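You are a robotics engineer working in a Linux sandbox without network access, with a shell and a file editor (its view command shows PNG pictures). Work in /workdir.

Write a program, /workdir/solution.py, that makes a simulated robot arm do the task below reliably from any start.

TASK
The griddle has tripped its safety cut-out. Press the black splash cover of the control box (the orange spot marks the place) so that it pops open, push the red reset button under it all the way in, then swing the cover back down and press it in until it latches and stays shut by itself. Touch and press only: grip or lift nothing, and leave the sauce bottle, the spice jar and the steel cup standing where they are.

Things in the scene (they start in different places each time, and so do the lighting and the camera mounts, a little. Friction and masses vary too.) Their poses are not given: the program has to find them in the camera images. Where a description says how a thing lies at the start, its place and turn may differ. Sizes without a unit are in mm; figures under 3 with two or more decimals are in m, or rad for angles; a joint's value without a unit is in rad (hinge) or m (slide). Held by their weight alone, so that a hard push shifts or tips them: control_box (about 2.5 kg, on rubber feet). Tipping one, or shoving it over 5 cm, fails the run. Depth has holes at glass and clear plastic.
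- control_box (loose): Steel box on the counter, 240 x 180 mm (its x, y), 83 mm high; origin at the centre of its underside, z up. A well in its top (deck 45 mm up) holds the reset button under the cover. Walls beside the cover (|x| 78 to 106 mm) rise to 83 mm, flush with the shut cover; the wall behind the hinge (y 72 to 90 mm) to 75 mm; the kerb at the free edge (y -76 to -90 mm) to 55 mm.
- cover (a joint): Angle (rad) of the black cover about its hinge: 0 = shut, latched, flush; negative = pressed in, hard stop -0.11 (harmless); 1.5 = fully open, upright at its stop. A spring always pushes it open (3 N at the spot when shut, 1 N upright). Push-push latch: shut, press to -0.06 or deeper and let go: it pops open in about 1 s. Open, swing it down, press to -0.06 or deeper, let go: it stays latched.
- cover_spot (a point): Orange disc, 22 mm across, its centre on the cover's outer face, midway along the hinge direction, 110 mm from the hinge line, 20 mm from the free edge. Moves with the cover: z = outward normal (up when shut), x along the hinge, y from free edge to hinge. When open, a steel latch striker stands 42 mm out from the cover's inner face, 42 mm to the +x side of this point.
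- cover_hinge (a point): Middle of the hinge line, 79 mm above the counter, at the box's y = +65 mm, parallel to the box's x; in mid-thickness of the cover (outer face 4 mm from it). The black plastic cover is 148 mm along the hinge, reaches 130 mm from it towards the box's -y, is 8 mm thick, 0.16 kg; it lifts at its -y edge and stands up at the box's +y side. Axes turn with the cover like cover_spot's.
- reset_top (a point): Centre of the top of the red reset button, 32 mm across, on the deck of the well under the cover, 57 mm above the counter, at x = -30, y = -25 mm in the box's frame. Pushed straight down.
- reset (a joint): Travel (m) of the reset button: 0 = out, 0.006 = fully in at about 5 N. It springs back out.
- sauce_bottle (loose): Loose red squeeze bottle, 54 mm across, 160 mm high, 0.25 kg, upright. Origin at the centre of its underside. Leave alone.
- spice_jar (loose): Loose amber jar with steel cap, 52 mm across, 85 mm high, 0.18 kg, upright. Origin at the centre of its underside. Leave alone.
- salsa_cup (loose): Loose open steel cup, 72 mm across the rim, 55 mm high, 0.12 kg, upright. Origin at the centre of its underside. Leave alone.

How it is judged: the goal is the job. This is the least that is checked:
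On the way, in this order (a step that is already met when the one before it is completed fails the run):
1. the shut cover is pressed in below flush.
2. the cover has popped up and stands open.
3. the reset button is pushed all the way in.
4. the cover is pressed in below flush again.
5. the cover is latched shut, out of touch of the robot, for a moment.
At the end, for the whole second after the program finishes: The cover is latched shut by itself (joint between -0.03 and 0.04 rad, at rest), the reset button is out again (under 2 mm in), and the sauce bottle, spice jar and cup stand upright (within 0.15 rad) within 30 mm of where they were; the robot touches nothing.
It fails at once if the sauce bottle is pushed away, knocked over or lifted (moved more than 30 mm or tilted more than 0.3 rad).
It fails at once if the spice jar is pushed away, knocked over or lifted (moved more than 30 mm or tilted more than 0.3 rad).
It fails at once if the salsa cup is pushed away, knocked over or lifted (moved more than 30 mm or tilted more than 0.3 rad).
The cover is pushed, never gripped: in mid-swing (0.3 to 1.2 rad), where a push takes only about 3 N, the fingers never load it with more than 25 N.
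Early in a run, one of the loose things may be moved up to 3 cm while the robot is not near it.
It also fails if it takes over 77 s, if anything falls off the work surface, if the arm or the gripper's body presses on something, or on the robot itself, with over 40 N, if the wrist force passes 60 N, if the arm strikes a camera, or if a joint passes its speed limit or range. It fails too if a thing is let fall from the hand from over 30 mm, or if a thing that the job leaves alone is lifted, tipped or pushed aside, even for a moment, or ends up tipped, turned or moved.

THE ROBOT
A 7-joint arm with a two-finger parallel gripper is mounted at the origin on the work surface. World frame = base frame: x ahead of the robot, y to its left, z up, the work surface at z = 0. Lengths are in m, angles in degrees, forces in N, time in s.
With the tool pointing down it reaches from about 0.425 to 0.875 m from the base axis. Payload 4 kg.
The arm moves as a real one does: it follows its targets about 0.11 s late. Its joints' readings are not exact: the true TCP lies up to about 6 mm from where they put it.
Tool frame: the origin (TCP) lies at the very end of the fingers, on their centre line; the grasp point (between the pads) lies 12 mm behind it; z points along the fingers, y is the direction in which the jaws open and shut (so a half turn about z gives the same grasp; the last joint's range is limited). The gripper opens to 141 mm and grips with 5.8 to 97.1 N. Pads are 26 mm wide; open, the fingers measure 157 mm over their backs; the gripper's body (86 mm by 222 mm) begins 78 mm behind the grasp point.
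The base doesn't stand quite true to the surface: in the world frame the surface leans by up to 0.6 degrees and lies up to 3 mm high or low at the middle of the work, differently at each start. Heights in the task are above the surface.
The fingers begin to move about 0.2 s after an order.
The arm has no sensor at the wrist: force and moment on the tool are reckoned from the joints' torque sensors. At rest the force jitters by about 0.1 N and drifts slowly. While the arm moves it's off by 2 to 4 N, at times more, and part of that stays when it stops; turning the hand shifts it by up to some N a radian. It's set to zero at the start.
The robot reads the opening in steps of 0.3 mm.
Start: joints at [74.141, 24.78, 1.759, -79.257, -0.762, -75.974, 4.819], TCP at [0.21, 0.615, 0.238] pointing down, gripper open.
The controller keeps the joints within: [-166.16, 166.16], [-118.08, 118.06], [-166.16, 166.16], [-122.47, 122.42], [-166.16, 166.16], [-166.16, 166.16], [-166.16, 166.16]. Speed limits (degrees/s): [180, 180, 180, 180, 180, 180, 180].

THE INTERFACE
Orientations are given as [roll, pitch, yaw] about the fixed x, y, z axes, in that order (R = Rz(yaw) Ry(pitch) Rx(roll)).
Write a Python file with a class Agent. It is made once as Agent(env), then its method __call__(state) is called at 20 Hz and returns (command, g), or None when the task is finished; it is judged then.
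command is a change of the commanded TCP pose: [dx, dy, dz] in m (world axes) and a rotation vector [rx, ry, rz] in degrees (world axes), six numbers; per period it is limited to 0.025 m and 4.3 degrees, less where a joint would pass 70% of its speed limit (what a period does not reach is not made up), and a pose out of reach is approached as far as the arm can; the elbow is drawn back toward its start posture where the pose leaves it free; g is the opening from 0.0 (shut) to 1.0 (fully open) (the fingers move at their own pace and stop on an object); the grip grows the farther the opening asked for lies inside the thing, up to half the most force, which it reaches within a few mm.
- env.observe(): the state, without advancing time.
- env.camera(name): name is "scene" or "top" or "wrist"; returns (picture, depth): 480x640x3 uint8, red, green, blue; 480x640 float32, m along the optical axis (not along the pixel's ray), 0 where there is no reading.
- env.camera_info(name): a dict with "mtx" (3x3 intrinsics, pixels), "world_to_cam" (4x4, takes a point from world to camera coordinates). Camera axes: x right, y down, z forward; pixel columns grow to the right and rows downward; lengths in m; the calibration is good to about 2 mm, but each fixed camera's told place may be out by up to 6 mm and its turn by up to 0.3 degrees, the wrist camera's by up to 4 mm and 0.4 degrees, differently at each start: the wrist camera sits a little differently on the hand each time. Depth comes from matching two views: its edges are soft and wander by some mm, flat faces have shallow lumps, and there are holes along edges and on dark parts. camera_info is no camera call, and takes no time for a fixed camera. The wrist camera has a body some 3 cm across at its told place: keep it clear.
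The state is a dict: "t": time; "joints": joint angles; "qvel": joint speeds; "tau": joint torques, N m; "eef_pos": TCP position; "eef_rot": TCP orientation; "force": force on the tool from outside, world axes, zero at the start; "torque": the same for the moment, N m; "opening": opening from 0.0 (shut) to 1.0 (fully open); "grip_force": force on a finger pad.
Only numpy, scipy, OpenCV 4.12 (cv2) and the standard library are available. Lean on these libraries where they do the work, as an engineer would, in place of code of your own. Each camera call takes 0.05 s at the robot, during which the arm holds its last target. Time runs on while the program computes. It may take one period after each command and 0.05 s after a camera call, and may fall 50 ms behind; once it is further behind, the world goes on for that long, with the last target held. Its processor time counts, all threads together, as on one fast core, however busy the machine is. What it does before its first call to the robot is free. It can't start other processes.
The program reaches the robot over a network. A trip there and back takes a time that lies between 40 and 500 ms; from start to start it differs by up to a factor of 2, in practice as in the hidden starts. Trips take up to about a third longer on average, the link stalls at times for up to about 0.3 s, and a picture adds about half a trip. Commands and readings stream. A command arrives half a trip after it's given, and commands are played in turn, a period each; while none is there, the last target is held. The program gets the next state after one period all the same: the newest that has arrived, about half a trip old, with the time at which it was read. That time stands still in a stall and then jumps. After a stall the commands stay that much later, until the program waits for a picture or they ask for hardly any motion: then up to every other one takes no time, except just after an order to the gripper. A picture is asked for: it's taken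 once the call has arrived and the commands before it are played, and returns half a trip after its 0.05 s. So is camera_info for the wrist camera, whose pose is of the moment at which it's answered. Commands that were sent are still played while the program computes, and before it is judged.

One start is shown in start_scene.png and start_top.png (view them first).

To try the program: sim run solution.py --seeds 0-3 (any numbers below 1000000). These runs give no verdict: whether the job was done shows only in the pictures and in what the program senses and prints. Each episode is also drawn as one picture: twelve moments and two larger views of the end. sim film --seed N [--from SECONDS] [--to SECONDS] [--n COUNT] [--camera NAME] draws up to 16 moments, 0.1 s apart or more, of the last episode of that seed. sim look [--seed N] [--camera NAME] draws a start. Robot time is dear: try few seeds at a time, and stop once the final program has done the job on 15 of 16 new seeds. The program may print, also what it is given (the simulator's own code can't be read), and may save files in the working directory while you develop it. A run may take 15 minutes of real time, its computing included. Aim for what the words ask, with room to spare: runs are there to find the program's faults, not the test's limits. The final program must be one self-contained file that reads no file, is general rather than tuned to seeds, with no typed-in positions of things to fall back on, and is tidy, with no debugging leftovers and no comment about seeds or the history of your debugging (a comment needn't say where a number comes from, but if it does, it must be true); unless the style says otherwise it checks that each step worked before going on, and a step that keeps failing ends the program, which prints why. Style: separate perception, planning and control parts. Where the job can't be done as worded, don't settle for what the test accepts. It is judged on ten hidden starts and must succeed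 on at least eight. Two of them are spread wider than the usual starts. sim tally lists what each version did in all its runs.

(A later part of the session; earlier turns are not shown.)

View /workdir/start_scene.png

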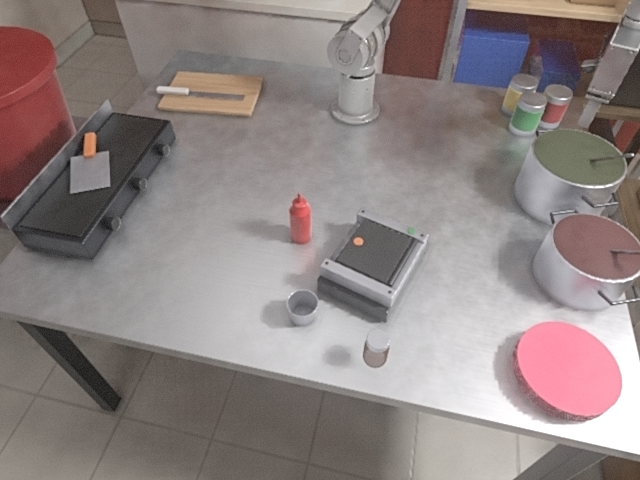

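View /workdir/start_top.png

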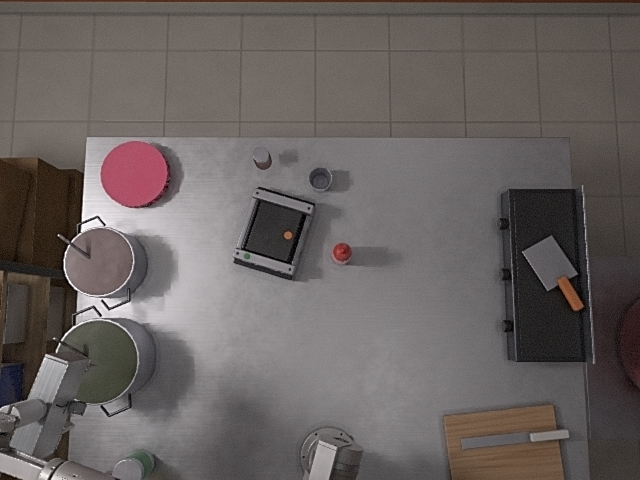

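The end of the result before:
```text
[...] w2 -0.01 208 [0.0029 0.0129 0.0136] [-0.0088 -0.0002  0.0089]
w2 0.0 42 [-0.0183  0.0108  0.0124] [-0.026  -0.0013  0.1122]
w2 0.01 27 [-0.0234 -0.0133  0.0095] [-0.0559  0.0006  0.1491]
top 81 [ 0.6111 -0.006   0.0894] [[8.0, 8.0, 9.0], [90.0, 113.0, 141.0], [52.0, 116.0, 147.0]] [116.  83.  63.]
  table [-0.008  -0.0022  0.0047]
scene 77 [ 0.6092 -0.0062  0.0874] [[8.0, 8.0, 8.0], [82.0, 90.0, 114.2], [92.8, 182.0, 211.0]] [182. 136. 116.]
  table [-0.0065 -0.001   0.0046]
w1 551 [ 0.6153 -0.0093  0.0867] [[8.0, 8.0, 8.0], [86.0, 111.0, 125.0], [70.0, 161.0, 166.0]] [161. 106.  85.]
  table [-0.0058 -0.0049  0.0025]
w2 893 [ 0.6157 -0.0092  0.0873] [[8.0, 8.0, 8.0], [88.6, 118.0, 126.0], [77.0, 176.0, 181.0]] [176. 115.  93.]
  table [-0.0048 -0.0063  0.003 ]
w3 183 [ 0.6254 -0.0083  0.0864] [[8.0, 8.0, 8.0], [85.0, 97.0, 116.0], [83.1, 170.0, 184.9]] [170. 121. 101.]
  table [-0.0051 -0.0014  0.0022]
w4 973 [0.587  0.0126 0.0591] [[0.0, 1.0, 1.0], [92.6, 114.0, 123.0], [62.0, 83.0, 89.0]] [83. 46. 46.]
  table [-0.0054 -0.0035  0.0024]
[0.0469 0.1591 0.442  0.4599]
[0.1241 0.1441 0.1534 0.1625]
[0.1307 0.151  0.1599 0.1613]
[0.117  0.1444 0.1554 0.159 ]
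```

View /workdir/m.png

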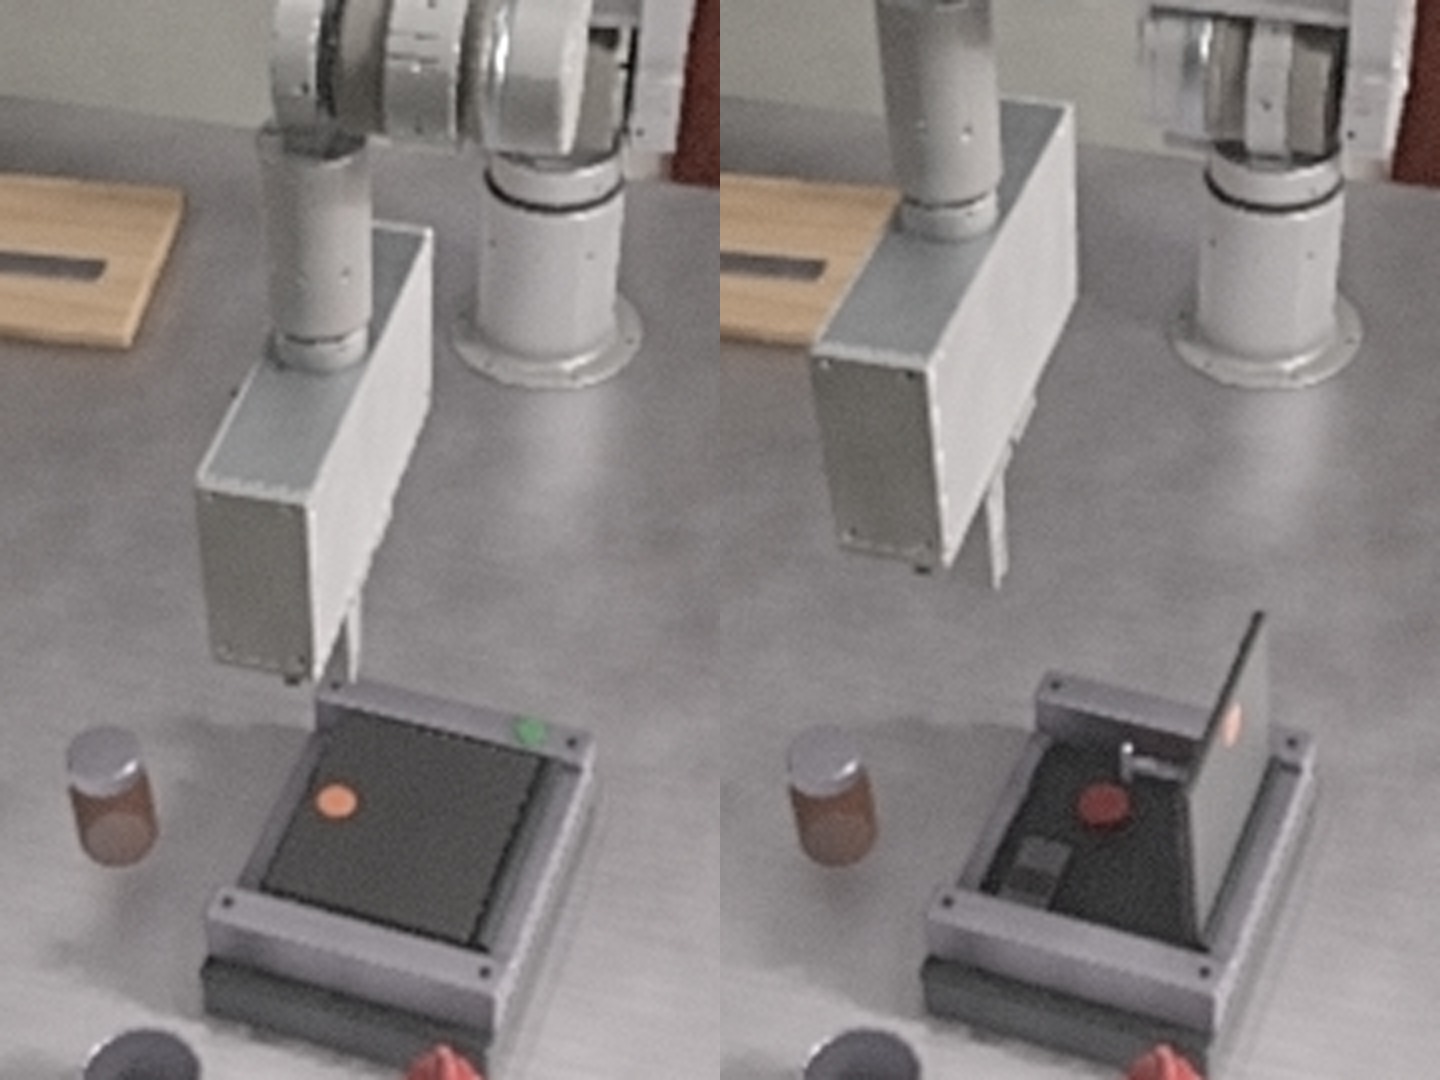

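```bash
cd /workdir; cat > solution.py <<'E'
"""Reset the griddle's cut-out: pop the cover, push the button, latch the cover.

The shut fingers serve as one blunt finger. Perception fits the box's outline to
depth pictures, planning turns the box's pose into hand poses, control moves the
arm and presses by feel, and Agent runs and checks the steps.
Lengths are in m, forces in N and angles in rad, unless a name says degrees.
"""
from dataclasses import dataclass
from itertools import product

import cv2
import numpy as np
from scipy import ndimage, optimize
from scipy.spatial.transform import Rotation

UP = np.array([0.0, 0.0, 1.0])

# The control box, in its own frame.
BOX_TOP = 0.083
BOX_HALF_X, BOX_HALF_Y = 0.120, 0.090
WALL_INNER_X, WALL_OUTER_X = 0.078, 0.106
HINGE = np.array([0.0, 0.065, 0.079])
COVER_LENGTH, COVER_HALF_WIDTH, COVER_HALF_THICKNESS = 0.130, 0.074, 0.004
COVER_OPEN, COVER_STOP = 1.5, -0.11
SPOT_ARM, SPOT_RADIUS = 0.110, 0.011
SPOT = np.array([0.0, HINGE[1] - SPOT_ARM, BOX_TOP])
STRIKER_X, STRIKER_LENGTH = 0.042, 0.042
BUTTON = np.array([-0.030, -0.025, 0.057])
BUTTON_RADIUS, BUTTON_TRAVEL = 0.016, 0.006

# The hand with its fingers shut, in the tool frame.
TIP_HALF_X, TIP_HALF_Y = 0.013, 0.008
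HAND_BLOCKS = np.array([                                  # low and high corners
    [[-0.013, -0.012, -0.090], [0.013, 0.012, 0.000]],    # fingers
    [[-0.058, -0.111, -0.240], [0.043, 0.111, -0.090]],   # body, taken wide
    [[0.046, -0.002, -0.217], [0.086, 0.038, -0.177]],    # wrist camera
])
WRIST = np.array([0.0, 0.0, -0.38])


class StepFailed(Exception):
    """A step cannot be completed; the message says why."""


# ------------------------------------------------------------------ perception

@dataclass
class Box:
    """Pose of the control box in the world."""
    origin: np.ndarray
    yaw: float

    @property
    def rotation(self):
        return Rotation.from_euler("z", self.yaw)

    def to_world(self, points):
        return self.rotation.apply(points) + self.origin

    def to_local(self, points):
        return (points - self.origin) @ self.rotation.as_matrix()


@dataclass
class Cloud:
    """World points of one picture, their colours and heights above the counter."""
    points: np.ndarray
    colours: np.ndarray
    heights: np.ndarray


TOP_BAND = (0.066, 0.100)   # heights that count as the top of the box
SEARCH_LOW, SEARCH_HIGH = np.array([0.1, -0.7]), np.array([1.05, 0.7])
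MIN_OVERLAP = 0.7


def capture(env, camera):
    picture, depth = env.camera(camera)
    info = env.camera_info(camera)
    rows, cols = np.nonzero(depth > 0)
    rays = np.c_[cols, rows, np.ones(len(rows))] @ np.linalg.inv(info["mtx"]).T
    pose = np.linalg.inv(info["world_to_cam"])
    points = (rays * depth[rows, cols, None]) @ pose[:3, :3].T + pose[:3, 3]
    keep = np.all((points[:, :2] > SEARCH_LOW) & (points[:, :2] < SEARCH_HIGH), axis=1)
    keep &= (points[:, 2] > -0.03) & (points[:, 2] < 0.23)
    points = points[keep]
    return Cloud(points, picture[rows[keep], cols[keep]], heights_above_counter(points))


def heights_above_counter(points):
    design = np.c_[points[:, :2], np.ones(len(points))]
    heights = points[:, 2]
    for band in (0.025, 0.010, 0.005):
        counter = np.flatnonzero(np.abs(heights) < band)[::10]
        if len(counter) < 100:
            raise StepFailed("the counter is not in view")
        plane = np.linalg.lstsq(design[counter], points[counter, 2], rcond=None)[0]
        heights = points[:, 2] - design @ plane
    return heights


def top_outline(x, y, shut):
    """Where the box reaches into TOP_BAND: its walls, and the cover if shut."""
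    front = HINGE[1] - (COVER_LENGTH if shut else COVER_HALF_THICKNESS)
    inside = (np.abs(x) < WALL_OUTER_X) & (np.abs(y) < BOX_HALF_Y)
    return inside & ((np.abs(x) > WALL_INNER_X) | (y > front))


def find_box(cloud):
    """Search the whole counter for the shut box."""
    cell = 0.005
    top = (cloud.heights > TOP_BAND[0]) & (cloud.heights < TOP_BAND[1])
    grid = np.zeros(((SEARCH_HIGH - SEARCH_LOW) / cell).astype(int) + 1, np.float32)
    grid[tuple(((cloud.points[top, :2] - SEARCH_LOW) / cell).astype(int).T)] = 1
    grid = cv2.morphologyEx(grid, cv2.MORPH_CLOSE, np.ones((3, 3), np.uint8))

    half = 34
    gx, gy = np.mgrid[-half:half + 1, -half:half + 1] * cell
    matches = []
    for yaw in np.radians(np.arange(-180, 180, 6)):
        x, y = np.cos(yaw) * gx + np.sin(yaw) * gy, np.cos(yaw) * gy - np.sin(yaw) * gx
        surround = (np.abs(x) < WALL_OUTER_X + 0.02) & (np.abs(y) < BOX_HALF_Y + 0.02)
        template = (3 * top_outline(x, y, True) - 2 * surround).astype(np.float32)
        _, score, _, (col, row) = cv2.minMaxLoc(cv2.matchTemplate(grid, template, cv2.TM_CCORR))
        matches.append((score, yaw, row, col))
    _, yaw, row, col = max(matches)
    origin = np.r_[SEARCH_LOW + (np.array([row, col]) + half + 0.5) * cell, 0.0]

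    # The outline is nearly symmetric: the low kerb and the spot tell front from back.
    fits = [fit_outline(cloud, Box(origin, yaw + turn), True) for turn in (0, np.pi)]
    box, overlap = max(fits, key=lambda fit: fit[1] + 0.1 * (
        find_mark(cloud, fit[0], SPOT, SPOT_RADIUS) is not None))
    return box if overlap > MIN_OVERLAP else None


def fit_outline(cloud, guess, shut):
    """Refine a box pose; returns it and how well the outlines overlap (0 to 1)."""
    cell, half = 0.002, 100
    outline = top_outline(*np.mgrid[-half:half + 1, -half:half + 1] * cell, shut).astype(float)

    def predict(pose, model, points):
        local = Box(np.r_[pose[:2], 0.0], pose[2]).to_local(points)
        return ndimage.map_coordinates(model, local[:, :2].T / cell + half, order=1)

    box = guess
    for margin, blur in ((0.045, 0.010), (0.010, 0.003)):
        local = box.to_local(cloud.points)
        near = np.flatnonzero((np.abs(local[:, 0]) < WALL_OUTER_X + margin)
                              & (np.abs(local[:, 1]) < BOX_HALF_Y + margin)
                              & (cloud.heights < TOP_BAND[1]))
        near = near[::len(near) // 8000 + 1]
        points, top = cloud.points[near], cloud.heights[near] > TOP_BAND[0]
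        if top.sum() < 200:
            return guess, 0.0
        model = ndimage.gaussian_filter(outline, blur / cell)
        pose = optimize.least_squares(lambda p: predict(p, model, points) - top,
                                      np.r_[box.origin[:2], box.yaw],
                                      x_scale=[0.01, 0.01, 0.1], ftol=1e-5, max_nfev=25).x
        box = Box(np.r_[pose[:2], np.median(points[top, 2]) - BOX_TOP], pose[2])
    expected = predict(pose, model, points) > 0.5
    return box, (expected & top).sum() / (expected | top).sum()


def track_box(cloud, guess):
    """Find the box, open or shut, near where it was last seen."""
    box, overlap = max((fit_outline(cloud, guess, shut) for shut in (True, False)),
                       key=lambda fit: fit[1])
    return box if overlap > MIN_OVERLAP else None


def find_mark(cloud, box, place, radius):
    """Box-frame centre of the red or orange disc expected at place, or None."""
    local = box.to_local(cloud.points)
    near = np.linalg.norm(local[:, :2] - place[:2], axis=1) < 2 * radius
    near &= np.abs(local[:, 2] - place[2]) < 0.02
    if near.sum() < 30:
        return None
    red, green, blue = cloud.colours[near].astype(float).T
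    redness = red - (green + blue) / 2
    ground, peak = np.percentile(redness, [20, 92])
    if peak - ground < 10:
        return None
    disc = local[near][redness > (ground + peak) / 2]
    return np.r_[disc[:, :2].mean(axis=0), place[2]]


def cover_angle(cloud, box):
    """Angle of the cover about its hinge, or None if it is not seen."""
    x, y, z = (box.to_local(cloud.points) - HINGE).T
    arm, angle = np.hypot(y, z), np.arctan2(z, -y)
    cover = (np.abs(x) < COVER_HALF_WIDTH - 0.012) & (np.abs(x - STRIKER_X) > 0.012)
    cover &= (arm > 0.05) & (arm < COVER_LENGTH + 0.005) & (z > -0.012) & (angle < 1.8)
    if cover.sum() < 100:
        return None
    seen = np.median(angle[cover])
    # From above, a low cover shows its outer face and an upright one its inner face.
    face = COVER_HALF_THICKNESS / np.median(arm[cover])
    return seen + (face if seen > 1.3 else -face)


def tall_neighbours(cloud, box):
    """World points, one per cubic cm, of the tall things that stand around the box."""
    x, y, _ = box.to_local(cloud.points).T
    tall = (cloud.heights > TOP_BAND[1]) & (np.hypot(x, y) < 0.3)
    tall &= (np.abs(x) > BOX_HALF_X) | (np.abs(y) > BOX_HALF_Y + 0.005)
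    cells, counts = np.unique(np.round(cloud.points[tall], 2), axis=0, return_counts=True)
    return cells[counts >= 2]


# -------------------------------------------------------------------- planning

VIEW_HEIGHT = 0.29          # of the TCP: well above the open cover and the bottle
HOVER = 0.012               # gap from which a press begins
WANTED_CLEARANCE = 0.02
WRIST_REACH = (0.44, 0.82)
MAX_WRIST_TURN = np.radians(145)
SWING_ARM = 0.110           # how far from the hinge the fingertip pushes the cover


def wrap(angle):
    return (angle + np.pi) % (2 * np.pi) - np.pi


def bearing(point):
    return np.arctan2(point[1], point[0])


def cover_normal(angle):
    return np.array([0.0, np.sin(angle), np.cos(angle)])


def cover_point(angle, arm, x=0.0, out=COVER_HALF_THICKNESS):
    """Box-frame place of a point that turns with the cover; by default on its outer face."""
    return HINGE + [x, -arm * np.cos(angle), arm * np.sin(angle)] + out * cover_normal(angle)


def open_cover_points():
    """The open cover's inner face and its striker, as box-frame points."""
    face = [cover_point(COVER_OPEN, arm, x, -COVER_HALF_THICKNESS)
            for arm in np.linspace(0, COVER_LENGTH, 8)
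            for x in np.linspace(-COVER_HALF_WIDTH, COVER_HALF_WIDTH, 9)]
    striker = [cover_point(COVER_OPEN, SPOT_ARM, STRIKER_X, -COVER_HALF_THICKNESS - length)
               for length in np.linspace(0, STRIKER_LENGTH, 5)]
    return np.array(face + striker)


def hand_clearance(tcp, rotation, obstacles):
    local = ((obstacles - tcp) @ rotation.as_matrix())[:, None]
    outside = local - np.clip(local, HAND_BLOCKS[:, 0], HAND_BLOCKS[:, 1])
    return np.linalg.norm(outside, axis=2).min(initial=1.0)


def tip_drop(rotation):
    """How far the lowest corner of the fingertips lies below the TCP."""
    return np.abs(rotation.as_matrix()[2, :2]) @ [TIP_HALF_X, TIP_HALF_Y]


def transit_path(start, goal):
    """Straight up, then around the base at a safe height."""
    radii = np.linspace(np.hypot(*start[:2]), np.hypot(*goal[:2]), 20)
    angles = np.linspace(bearing(start), bearing(goal), 20)
    heights = np.linspace(max(start[2], goal[2]) + 0.06, goal[2], 20)
    return np.c_[radii * np.cos(angles), radii * np.sin(angles), heights]


@dataclass
class Press:
    """A downward press: the hand's orientation, the way in, the TCP's height at the stop."""
    rotation: Rotation
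    approach: np.ndarray
    stop_z: float


class Planner:
    """Hand poses for one sighting of the box and its neighbours."""

    def __init__(self, box, neighbours, side=None):
        self.box, self.neighbours = box, neighbours
        # The hand's long side lies along the hinge. Its camera is on the hinge's
        # side (+1), unless that would turn the last joint too far (-1).
        turn = wrap(box.yaw + np.pi / 2 - bearing(box.origin))
        self.side = side or (1 if abs(turn) < MAX_WRIST_TURN else -1)

    def orientation(self, back_degrees=0.0, aside_degrees=0.0):
        """Fingers down, the hand leaning back from the hinge and aside along it."""
        lean = Rotation.from_euler("xy", [back_degrees, aside_degrees], degrees=True)
        down = Rotation.from_euler("xz", [np.pi, self.side * np.pi / 2])
        return self.box.rotation * lean * down

    def viewpoint(self):
        """TCP position from which the wrist camera sees the whole box."""
        return self.box.to_world([0.0, -0.06 * self.side, VIEW_HEIGHT])

    def spot_press(self, spot):
        target = self.box.to_world(spot)
        rotation = self._best_lean([target], self.neighbours, [0])
        travel = (SPOT_ARM - TIP_HALF_X) * -COVER_STOP
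        target = target + tip_drop(rotation) * UP
        return Press(rotation, target + np.outer([0.10, HOVER], UP), target[2] - travel)

    def button_press(self, button):
        target = self.box.to_world(button)
        obstacles = np.vstack([self.neighbours, self.box.to_world(open_cover_points())])
        rotation = self._best_lean(target + np.outer([-BUTTON_TRAVEL, HOVER], UP),
                                   obstacles, range(6, 25, 2))
        target = target + tip_drop(rotation) * UP
        hover = target + HOVER * UP
        return Press(rotation, np.array([hover - 0.18 * rotation.apply(UP), hover]),
                     target[2] - BUTTON_TRAVEL)

    def cover_swing(self):
        """The way over the open cover to its back, and the press that swings it shut."""
        edge_to_tcp = np.array([0.0, TIP_HALF_X, 0.0])
        angles = np.linspace(COVER_OPEN + 0.22, HOVER / SWING_ARM, 40)
        arc = self.box.to_world([cover_point(a, SWING_ARM) + edge_to_tcp for a in angles])
        rotation = self._best_lean(arc[::13], self.neighbours, [0])
        over = np.r_[arc[0, :2], self.box.origin[2] + VIEW_HEIGHT - 0.03]
        travel = (SWING_ARM - 2 * TIP_HALF_X) * -COVER_STOP
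        stop_z = self.box.origin[2] + BOX_TOP + tip_drop(rotation) - travel
        return np.array([over, arc[0]]), Press(rotation, arc, stop_z)

    def _best_lean(self, places, obstacles, back_choices):
        """The least lean that keeps the hand clear and the wrist within reach."""
        def cost(lean):
            rotation = self.orientation(*lean)
            clearance = min(hand_clearance(place, rotation, obstacles) for place in places)
            reach = np.linalg.norm((places + rotation.apply(WRIST))[:, :2], axis=1)
            beyond = np.abs(reach - np.clip(reach, *WRIST_REACH)).max()
            return 2 * max(0.0, WANTED_CLEARANCE - clearance) + beyond + 5e-4 * np.hypot(*lean)

        return self.orientation(*min(product(back_choices, range(-16, 17, 4)), key=cost))


# --------------------------------------------------------------------- control

PERIOD = 0.05
SHUT = 0.0
TURN_SPEED = np.radians(40)
BUMP_FORCE = 20.0           # a move that meets this much is given up
STOP_FORCE = 11.0           # twice what the cover or the button takes: a hard stop
PRESS_SPEED = 0.006
MAX_LEAD = 0.006            # of the target over the reading: bounds the force if the link lags
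OVERTRAVEL = 0.014


class Arm:
    """Motion primitives: generators that yield one (command, g) per period."""

    def __init__(self):
        self.state = self.position = self.rotation = None

    def synchronise(self):
        """Take the pose read, with the arm free and at rest, as the commanded one."""
        self.position = np.array(self.state["eef_pos"])
        self.rotation = Rotation.from_euler("xyz", self.state["eef_rot"], degrees=True)

    def hold(self, seconds):
        for _ in range(round(seconds / PERIOD)):
            yield np.zeros(6), SHUT

    def follow(self, path, rotation=None, speed=0.15, guarded=True):
        """Run along a polyline at a mean speed, easing in and out."""
        path = np.vstack([self.position, path])
        along = np.r_[0, np.cumsum(np.linalg.norm(np.diff(path, axis=0), axis=1))]
        first = self.rotation
        turn = np.zeros(3) if rotation is None else (rotation * first.inv()).as_rotvec()
        seconds = max(along[-1] / speed, np.linalg.norm(turn) / TURN_SPEED, 0.4)
        bias = np.array(self.state["force"])
        for u in np.linspace(0, 1, int(seconds / PERIOD) + 2)[1:]:
            if guarded and np.linalg.norm(self.state["force"] - bias) > BUMP_FORCE:
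                raise StepFailed("the hand met something in its way")
            share = u * u * (3 - 2 * u)
            position = np.array([np.interp(share * along[-1], along, axis) for axis in path.T])
            yield self._command(position, Rotation.from_rotvec(share * turn) * first)

    def go(self, path, rotation, speed=0.15):
        """Follow a path through free space and make sure of arriving."""
        goal = path[-1]
        for _ in range(3):
            yield from self.follow(path, rotation, speed)
            yield from self._settle()
            self.synchronise()
            miss = np.linalg.norm(self.position - goal)
            if miss < 0.003 and (rotation * self.rotation.inv()).magnitude() < 0.03:
                return
            path = [goal]
        raise StepFailed(f"the arm cannot reach its pose at {np.round(goal, 3)}")

    def rise(self, height, speed=0.1):
        """Back away straight up, to a world height."""
        goal = np.r_[self.position[:2], max(height, self.position[2])]
        yield from self.follow([goal], speed=speed, guarded=False)

    def press(self, stop_z, preload=0.0):
        """Creep down until a hard stop is felt; returns its height over stop_z.

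        preload is the force with which the fingers already bear on the thing.
        """
        yield from self.hold(0.2)
        bias = self.state["force"][2] - preload
        firm = 0
        for _ in range(round(10 / PERIOD)):
            height = self.state["eef_pos"][2]
            firm = firm + 1 if self.state["force"][2] - bias > STOP_FORCE else 0
            if firm * PERIOD >= 0.4:
                return height - stop_z
            if height < stop_z - OVERTRAVEL:
                break
            wait = firm or height - self.position[2] > MAX_LEAD
            step = 0.0 if wait else PRESS_SPEED * PERIOD
            yield self._command(self.position - step * UP, self.rotation)
        raise StepFailed("no hard stop was felt under the fingers")

    def _settle(self):
        """Wait until the reading has caught up with the target, or has had ample time to."""
        for _ in range(round(1.3 / PERIOD)):
            if np.linalg.norm(self.state["eef_pos"] - self.position) < 0.0012:
                break
            yield from self.hold(PERIOD)
        yield from self.hold(0.25)

    def _command(self, position, rotation):
        turn = (rotation * self.rotation.inv()).as_rotvec(degrees=True)
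        command = np.r_[position - self.position, turn]
        self.position, self.rotation = position, rotation
        return command, SHUT


# ------------------------------------------------------------------------ task

ATTEMPTS = 3
LAST_START = 64.0           # s: an attempt begun later would not end in time
COVER_SPRING = 3.0
OPEN_ABOVE, SHUT_WITHIN = 1.3, 0.06
BUTTON_TOLERANCE = 0.003


class Agent:
    def __init__(self, env):
        self.env = env
        self.arm = Arm()
        self.planner = self.cloud = self.angle = None
        self.height_error = 0.0     # of the wrist camera, learnt by touching the cover's stop
        self.script = self._run()

    def __call__(self, state):
        self.arm.state = state
        return next(self.script, None)

    def _run(self):
        yield from self.arm.hold(0.8)
        self.arm.synchronise()
        for name, step in (("find the box", self._find_box),
                           ("open the cover", self._open_cover),
                           ("push the reset button", self._push_button),
                           ("latch the cover", self._latch_cover)):
            if not (yield from self._attempt(name, step)):
                print(f"Stopped: could not {name}.")
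                return
        print("Finished: the button was pushed and the cover is latched.")

    def _attempt(self, name, step):
        for attempt in range(ATTEMPTS):
            if self.arm.state["t"] > LAST_START:
                print(f"{name}: no time left")
                break
            try:
                if attempt and self.cloud is not None:
                    yield from self._inspect()
                result = yield from step()
                print(f"{name}: {result}")
                return True
            except StepFailed as failure:
                print(f"{name} failed: {failure}")
                yield from self.arm.rise(VIEW_HEIGHT)
        return False

    def _inspect(self):
        """From the viewpoint, update the box's pose and the cover's angle."""
        for _ in range(ATTEMPTS):
            old = self.planner
            yield from self.arm.go([old.viewpoint()], old.orientation())
            cloud = capture(self.env, "wrist")
            box = track_box(cloud, old.box) or find_box(cloud)
            if box is None:
                continue
            self.planner = Planner(box, old.neighbours, old.side)
            self.cloud, self.angle = cloud, cover_angle(cloud, box)
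            centred = np.linalg.norm(box.origin - old.box.origin) < 0.02
            if centred and self.angle is not None:
                return
        raise StepFailed("the wrist camera cannot make out the box and its cover")

    def _find_box(self):
        cloud = capture(self.env, "top")
        box = find_box(cloud) or find_box(capture(self.env, "scene"))
        if box is None:
            raise StepFailed("neither fixed camera shows it")
        self.planner = Planner(box, tall_neighbours(cloud, box))
        path = transit_path(self.arm.position, self.planner.viewpoint())
        yield from self.arm.follow(path[:1])
        yield from self.arm.follow(path[1:], self.planner.orientation(), speed=0.22)
        yield from self._inspect()
        box = self.planner.box
        return f"at {np.round(box.origin, 3)}, turned {np.degrees(wrap(box.yaw)):.1f} degrees"

    def _open_cover(self):
        if self.angle < OPEN_ABOVE:
            press = self.planner.spot_press(SPOT)
            yield from self.arm.go(press.approach[:1], press.rotation)
            spot = find_mark(capture(self.env, "wrist"), self.planner.box, SPOT, SPOT_RADIUS)
            if spot is None or np.linalg.norm(spot - SPOT) > SPOT_RADIUS:
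                raise StepFailed("the orange spot is not under the fingers")
            press = self.planner.spot_press(spot)
            yield from self.arm.go(press.approach[1:], press.rotation, speed=0.08)
            self.height_error = yield from self.arm.press(press.stop_z)
            # The cover follows the rising fingertips until its edge slips past them.
            yield from self.arm.rise(VIEW_HEIGHT, speed=0.08)
            yield from self._inspect()
        if self.angle < OPEN_ABOVE:
            raise StepFailed(f"the cover stays at {self.angle:.2f} rad")
        return f"it stands at {self.angle:.2f} rad"

    def _push_button(self):
        box = self.planner.box
        button = find_mark(self.cloud, box, BUTTON, BUTTON_RADIUS)
        if self.angle < OPEN_ABOVE or button is None:
            raise StepFailed("the red button is not in view")
        # A neighbour may have been moved since the first picture.
        neighbours = np.vstack([self.planner.neighbours,
                                tall_neighbours(capture(self.env, "scene"), box)])
        press = Planner(box, neighbours, self.planner.side).button_press(button)
        yield from self.arm.follow(press.approach[:1], press.rotation, speed=0.08)
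        yield from self.arm.go(press.approach[1:], press.rotation, speed=0.1)
        short = yield from self.arm.press(press.stop_z + self.height_error)
        yield from self.arm.follow(press.approach[::-1], speed=0.1, guarded=False)
        report = f"hard stop felt {1000 * short:+.1f} mm from the end of its travel"
        if abs(short) > BUTTON_TOLERANCE:
            raise StepFailed(report)
        return report

    def _latch_cover(self):
        if abs(self.angle) > SHUT_WITHIN:
            behind, press = self.planner.cover_swing()
            yield from self.arm.rise(behind[0, 2])
            yield from self.arm.go(behind[:1], press.rotation)
            yield from self.arm.follow(behind[1:], speed=0.08)
            yield from self.arm.follow(press.approach, speed=0.05)
            yield from self.arm.hold(0.3)
            yield from self.arm.press(press.stop_z + self.height_error, COVER_SPRING)
            yield from self.arm.rise(press.stop_z + 0.03, speed=0.03)
            yield from self.arm.rise(VIEW_HEIGHT)
            yield from self._inspect()
        if abs(self.angle) > SHUT_WITHIN:
            raise StepFailed(f"the cover came back up to {self.angle:.2f} rad")
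        return f"it rests at {self.angle:.3f} rad by itself"
E
cat > t1.py <<'E'
import pickle,time,numpy as np, solution as S
from scipy.spatial.transform import Rotation as Ro
D=pickle.load(open('data/ex1.pkl','rb'))
class E:
    def camera(s,k): return D[k][:2]
    def camera_info(s,k): return D[k][2]
for k in ['top','scene','w1']:
    t=time.process_time();c=S.capture(E(),k);b=S.find_box(c);print(k,b,time.process_time()-t,S.fit_outline(c,b,True)[1],S.fit_outline(c,S.Box(b.origin,b.yaw+np.pi),True)[1],S.find_mark(c,b,S.SPOT,.011),S.cover_angle(c,b),len(S.tall_neighbours(c,b)))
for k in ['w1','w2','w4']:
  for off in ([0,0,0],[.03,0,0],[-.02,.025,0],[0,-.035,0]):
    t=time.process_time();c=S.capture(E(),k);g=S.Box(b.origin+off,b.yaw+.05);r=S.track_box(c,g);print(k,r,round(time.process_time()-t,2),[round(S.fit_outline(c,g,s)[1],2) for s in (True,False)],r and (S.find_mark(c,r,S.SPOT,.011),S.find_mark(c,r,S.BUTTON,.016),S.cover_angle(c,r)))
n=S.tall_neighbours(S.capture(E(),'s4'),b);print(len(n),b.to_local(n).min(0),b.to_local(n).max(0))
for s in (1,-1):
    p=S.Planner(b,n,s).button_press(S.BUTTON);print(p.rotation.as_euler('xyz',degrees=True),p.approach)
# link lengths
A=[];y=[]
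for k,v in D.items():
    q=v[3]['joints'];R=Ro.identity();ax=[]
    for a,sg,x in zip('zyzyzyz',[1,1,1,-1,1,-1,1],q): R=R*Ro.from_euler(a,sg*x,degrees=True);ax.append(R.apply([0,0,1]))
    A.append(np.c_[[0,0,1],ax[1],ax[3],ax[5]]);y.append(v[3]['eef_pos'])
print(np.linalg.lstsq(np.vstack(A),np.hstack(y)))
E
python3 t1.py
```

```text
top Box(origin=array([0.61528607, 0.03823226, 0.00286961]), yaw=np.float64(-0.07759563160339043)) 0.6656162920000002 0.9472453222453222 0.906426735218509 [-0.00123076 -0.04368933  0.083     ] 0.025023362274783335 46
scene Box(origin=array([0.61572841, 0.03873411, 0.0035239 ]), yaw=np.float64(-0.0724496089568365)) 0.6219840249999997 0.8959514170040486 0.844173707997642 [-0.00270792 -0.04486912  0.083     ] 0.011506529157535118 53
w1 Box(origin=array([0.6185981 , 0.03521232, 0.00226855]), yaw=np.float64(-0.07728362738150266)) 0.6162021020000004 0.9674391317101789 0.9365265941816044 [-3.04325634e-05 -4.44812962e-02  8.30000000e-02] 0.00917675300168315 91
w1 Box(origin=array([0.61840012, 0.03516971, 0.00225503]), yaw=np.float64(-0.07853953745766898)) 0.52 [np.float64(0.97), np.float64(0.39)] (array([ 0.00021945, -0.04442328,  0.083     ]), None, np.float64(0.009361777921145169))
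w1 Box(origin=array([0.61864633, 0.03515666, 0.00225912]), yaw=np.float64(-0.0784069859390688)) 0.47 [np.float64(0.97), np.float64(0.39)] (array([-3.29103087e-05, -4.44295849e-02,  8.30000000e-02]), None, np.float64(0.009299062312461193))
w1 Box(origin=array([0.61849577, 0.03513715, 0.00223784]), yaw=np.float64(-0.07902621457274833)) 0.54 [np.float64(0.97), np.float64(0.39)] (array([ 0.00014316, -0.04439826,  0.083     ]), None, np.float64(0.00955160552234683))
w1 Box(origin=array([0.61847575, 0.03509702, 0.00224418]), yaw=np.float64(-0.07620415874882659)) 0.59 [np.float64(0.97), np.float64(0.4)] (array([ 3.47679795e-05, -4.43569518e-02,  8.30000000e-02]), None, np.float64(0.009477727052393213))
w2 Box(origin=array([0.61935361, 0.03587979, 0.00267173]), yaw=np.float64(-0.07538659923863732)) 0.54 [np.float64(0.97), np.float64(0.4)] (array([-0.00021802, -0.04503639,  0.083     ]), None, np.float64(0.00841056378090884))
w2 Box(origin=array([0.61920105, 0.03588884, 0.00265709]), yaw=np.float64(-0.07604003329573707)) 0.51 [np.float64(0.97), np.float64(0.4)] (array([-3.57849025e-05, -4.50339593e-02,  8.30000000e-02]), None, np.float64(0.0085935141248717))
w2 Box(origin=array([0.61928257, 0.035818  , 0.00266482]), yaw=np.float64(-0.07559720177309055)) 0.56 [np.float64(0.97), np.float64(0.39)] (array([-0.00014237, -0.04496945,  0.083     ]), None, np.float64(0.008509018341431827))
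w2 Box(origin=array([0.61927719, 0.03594271, 0.00264802]), yaw=np.float64(-0.07457621642168476)) 0.6 [np.float64(0.97), np.float64(0.4)] (array([-0.00017363, -0.04509325,  0.083     ]), None, np.float64(0.008698625861013887))
w4 Box(origin=array([0.61871938, 0.04099335, 0.00166835]), yaw=np.float64(-0.07946550121197284)) 0.62 [np.float64(0.49), np.float64(0.77)] (None, array([-0.02945364, -0.03065471,  0.057     ]), np.float64(1.4506381243479867))
w4 Box(origin=array([0.6187333 , 0.04092064, 0.00175221]), yaw=np.float64(-0.07843408548944836)) 0.64 [np.float64(0.49), np.float64(0.78)] (None, array([-0.02950482, -0.03055291,  0.057     ]), np.float64(1.451278773960897))
w4 Box(origin=array([0.61874384, 0.04110177, 0.00170666]), yaw=np.float64(-0.07840807910409217)) 0.66 [np.float64(0.49), np.float64(0.77)] (None, array([-0.02950194, -0.03073355,  0.057     ]), np.float64(1.4497455442787726))
w4 Box(origin=array([0.61874654, 0.04109994, 0.0017376 ]), yaw=np.float64(-0.07538240148657953)) 0.69 [np.float64(0.45), np.float64(0.78)] (None, array([-0.02959761, -0.03064253,  0.057     ]), np.float64(1.4499952657505077))
53 [-0.10092291 -0.11019451  0.09773145] [0.215739   0.11159846 0.19773145]
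[-175.97803899   -5.98533084   85.15190634] [[ 0.59775493 -0.00711992  0.25176003]
 [ 0.58675747  0.01260315  0.07318216]]
[163.53634096  13.44726236 -98.35944562] [[ 0.63139269 -0.03452962  0.24438426]
 [ 0.58675747  0.01260315  0.0764968 ]]
(array([-2.12077554,  0.38112876,  0.49744736, -2.13862292]), array([0.02917537]), np.int32(4), array([6.16565213e+00, 3.73398615e+00, 2.05125102e-01, 2.21936988e-03]))
```

```bash
cd /workdir; python3 - <<'E'
s=open('solution.py').read()
a=s.index("        local = box.to_local(cloud.points)\n        near = np.flatnonzero"); b=s.index("        near = near[::len")
s=s[:a]+'''        x, y, _ = box.to_local(cloud.points).T
        usable = (np.abs(x) < WALL_OUTER_X + margin) & (np.abs(y) < BOX_HALF_Y + margin)
        if not shut:    # the upright cover smears the depth around the hinge
            usable &= (np.abs(x) > WALL_INNER_X) | (y < HINGE[1] / 2)
        near = np.flatnonzero(usable & (cloud.heights < TOP_BAND[1]))
'''+s[b:]
a=s.index("def tall_neighbours"); b=s.index("    cells, counts")
s=s[:a]+'''def bottle_points(cloud, box):
    """World points, 1 cm apart, of the red bottle: no other neighbour is as high as the hand."""
    x, y, _ = box.to_local(cloud.points).T
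    tall = (cloud.heights > BOX_TOP) & (cloud.colours[:, 0] > 1.2 * cloud.colours[:, 1])
    tall &= ((np.abs(x) > BOX_HALF_X) | (np.abs(y) > BOX_HALF_Y)) & (np.hypot(x, y) < 0.3)
'''+s[b:]
s=s.replace("tall_neighbours","bottle_points").replace("the box and its neighbours","the box and the bottle").replace("neighbours","bottle").replace("A neighbour may","The bottle may")
s=s.replace("""np.vstack([self.planner.bottle,
                                bottle_points(""","np.vstack([self.planner.bottle, bottle_points(")
open('solution.py','w').write(s)
E
sed -i 's/tall_neighbours/bottle_points/g' t1.py; OMP_NUM_THREADS=1 python3 t1.py | tail -11
cat > dbg_tail.py <<'E'

import pickle as _p, time as _t
_A=Agent; _cap=capture; _L={'st':[],'pic':[]}
class _E:
    def __init__(s,e): s.e=e
    def camera(s,n): s.r=s.e.camera(n); return s.r
    def camera_info(s,n):
        i=s.e.camera_info(n); _L['pic'].append((n,s.r[0],s.r[1],i,_L['st'][-1][0]['t'])); return i
_pr=Arm.press
def _press(s,*a):
    r=yield from _pr(s,*a); print(f"   press t={s.state['t']:.1f} off={r*1000:.1f} F={np.round(s.state['force'],1)} rot={np.round(s.state['eef_rot'])} q={np.round(s.state['joints'])}"); return r
Arm.press=_press
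class Agent(_A):
    def __init__(s,e): super().__init__(_E(e))
    def __call__(s,st):
        _L['st'].append((st,s.arm.position))
        r=super().__call__(st)
        if r is None:
            o=s.planner.box.origin if s.planner else np.zeros(3); n=f"data/r_{o[0]:.2f}_{o[1]:.2f}.pkl"; _L['box']=(o,s.planner.box.yaw); _p.dump(_L,open(n,'wb')); print('   ',n,np.round(o,4),round(np.degrees(s.planner.box.yaw),1),s.planner.side)
        return r
E
cat solution.py dbg_tail.py > dbg.py; sim run dbg.py --seeds 2-4
```

```text
w2 Box(origin=array([0.61927719, 0.03594271, 0.00264802]), yaw=np.float64(-0.07457621642168476)) 0.13 [np.float64(0.97), np.float64(0.37)] (array([-0.00017363, -0.04509325,  0.083     ]), None, np.float64(0.008698625861013887))
w4 Box(origin=array([0.61805735, 0.03254198, 0.00168838]), yaw=np.float64(-0.07694603881507227)) 0.15 [np.float64(0.49), np.float64(0.85)] (None, array([-0.02952037, -0.02210315,  0.057     ]), np.float64(1.5271958570934927))
w4 Box(origin=array([0.61807163, 0.03218456, 0.00173957]), yaw=np.float64(-0.07380934512154948)) 0.18 [np.float64(0.49), np.float64(0.85)] (None, array([-0.02963015, -0.02165505,  0.057     ]), np.float64(1.5310330350891885))
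w4 Box(origin=array([0.61804976, 0.03184732, 0.00174787]), yaw=np.float64(-0.0766011532011575)) 0.17 [np.float64(0.49), np.float64(0.86)] (None, array([-0.02957358, -0.02139976,  0.057     ]), np.float64(1.5338590565257797))
w4 Box(origin=array([0.61808883, 0.03270386, 0.00174483]), yaw=np.float64(-0.07540998470936437)) 0.17 [np.float64(0.45), np.float64(0.86)] (None, array([-0.02957348, -0.02222157,  0.057     ]), np.float64(1.5258883709434121))
67 [0.16666031 0.06785752 0.08773145] [0.21651107 0.11159846 0.14773145]
[180.         -14.          85.57197433] [[ 0.58339544 -0.03081281  0.24906676]
 [ 0.58675747  0.01260315  0.07441353]]
[175.68700348  21.9436214  -96.04239077] [[ 0.59315861 -0.0555236   0.24317117]
 [ 0.58675747  0.01260315  0.07668462]]
(array([-2.12077554,  0.38112876,  0.49744736, -2.13862292]), array([0.02917537]), np.int32(4), array([6.16565213e+00, 3.73398615e+00, 2.05125102e-01, 2.21936988e-03]))
seed 2: ran (49.9 s, 0.59 s of it while the program computed)
  peaks (forces smoothed over 0.04 s; joint_speed as a share of its limit): {'wrist_N': 20.05, 'joint_speed': 0.25}
  printed:
    find the box: at [ 0.463 -0.103 -0.   ], turned -33.4 degrees
       press t=16.5 off=-1.8 F=[-2.9  2.4 18.4] rot=[180.  -0.  57.] q=[  -3.   17.  -10. -116.    4.  -47.  -72.]
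    open the cover: it stands at 1.50 rad
       press t=29.7 off=0.3 F=[-1.3 -3.9 21.3] rot=[-176.  -14.   55.] q=[ -15.   18.   -7. -119.   23.  -47.  -93.]
    push the reset button: hard stop felt +0.3 mm from the end of its travel
       press t=43.6 off=0.8 F=[-2.3 -1.7 17.9] rot=[-180.    0.   57.] q=[  -5.   17.   -7. -116.    3.  -47.  -69.]
    latch the cover: it rests at 0.005 rad by itself
    Finished: the button was pushed and the cover is latched.
        data/r_0.46_-0.10.pkl [ 0.4622 -0.1021 -0.0005] -33.1 1
seed 3: ran (51.04 s, 0.53 s of it while the program computed)
  peaks (forces smoothed over 0.04 s; joint_speed as a share of its limit): {'wrist_N': 20.24, 'joint_speed': 0.24}
  printed:
    find the box: at [ 0.46  -0.217 -0.001], turned 14.5 degrees
       press t=17.8 off=-3.7 F=[-2.1  2.5 13.9] rot=[-180.   -0.  104.] q=[ -21.   23.   -4. -107.    2.  -50. -130.]
    open the cover: it stands at 1.51 rad
       press t=30.5 off=0.9 F=[ 0.4 -0.6 12.5] rot=[-180.  -14.  105.] q=[ -32.   27.    1. -104.   11.  -60. -142.]
    push the reset button: hard stop felt +0.9 mm from the end of its travel
       press t=45.0 off=0.9 F=[-7.1  2.2 17.7] rot=[180.  -0. 105.] q=[ -19.   22.   -4. -108.    2.  -50. -129.]
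    latch the cover: it rests at 0.006 rad by itself
    Finished: the button was pushed and the cover is latched.
        data/r_0.46_-0.22.pkl [ 0.4593 -0.2183 -0.0006] 14.6 1
seed 4: ran (48.64 s, 0.57 s of it while the program computed)
  peaks (forces smoothed over 0.04 s; joint_speed as a share of its limit): {'wrist_N': 17.68, 'joint_speed': 0.21}
  printed:
    find the box: at [0.618 0.035 0.002], turned -4.4 degrees
       press t=16.7 off=1.5 F=[-1.3  0.9 16.1] rot=[-180.    0.   86.] q=[  4.  29.  -1. -96.   1. -55. -82.]
    open the cover: it stands at 1.52 rad
       press t=29.2 off=1.1 F=[-0.5  0.2 16. ] rot=[-180.  -14.   85.] q=[  -5.   28.    3. -100.   16.  -53.  -97.]
    push the reset button: hard stop felt +1.1 mm from the end of its travel
       press t=42.4 off=0.8 F=[-1.5 -2.8 17.3] rot=[180.   0.  86.] q=[  6.  29.  -1. -96.   0. -55. -81.]
    latch the cover: it rests at 0.009 rad by itself
    Finished: the button was pushed and the cover is latched.
        data/r_0.62_0.04.pkl [0.6186 0.0353 0.0023] -4.2 1
seed 2 drawn, picture: /workdir/pics/film_4_2.png
seed 3 drawn, picture: /workdir/pics/film_4_3.png
seed 4 drawn, picture: /workdir/pics/film_4_4.png
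3 run
```

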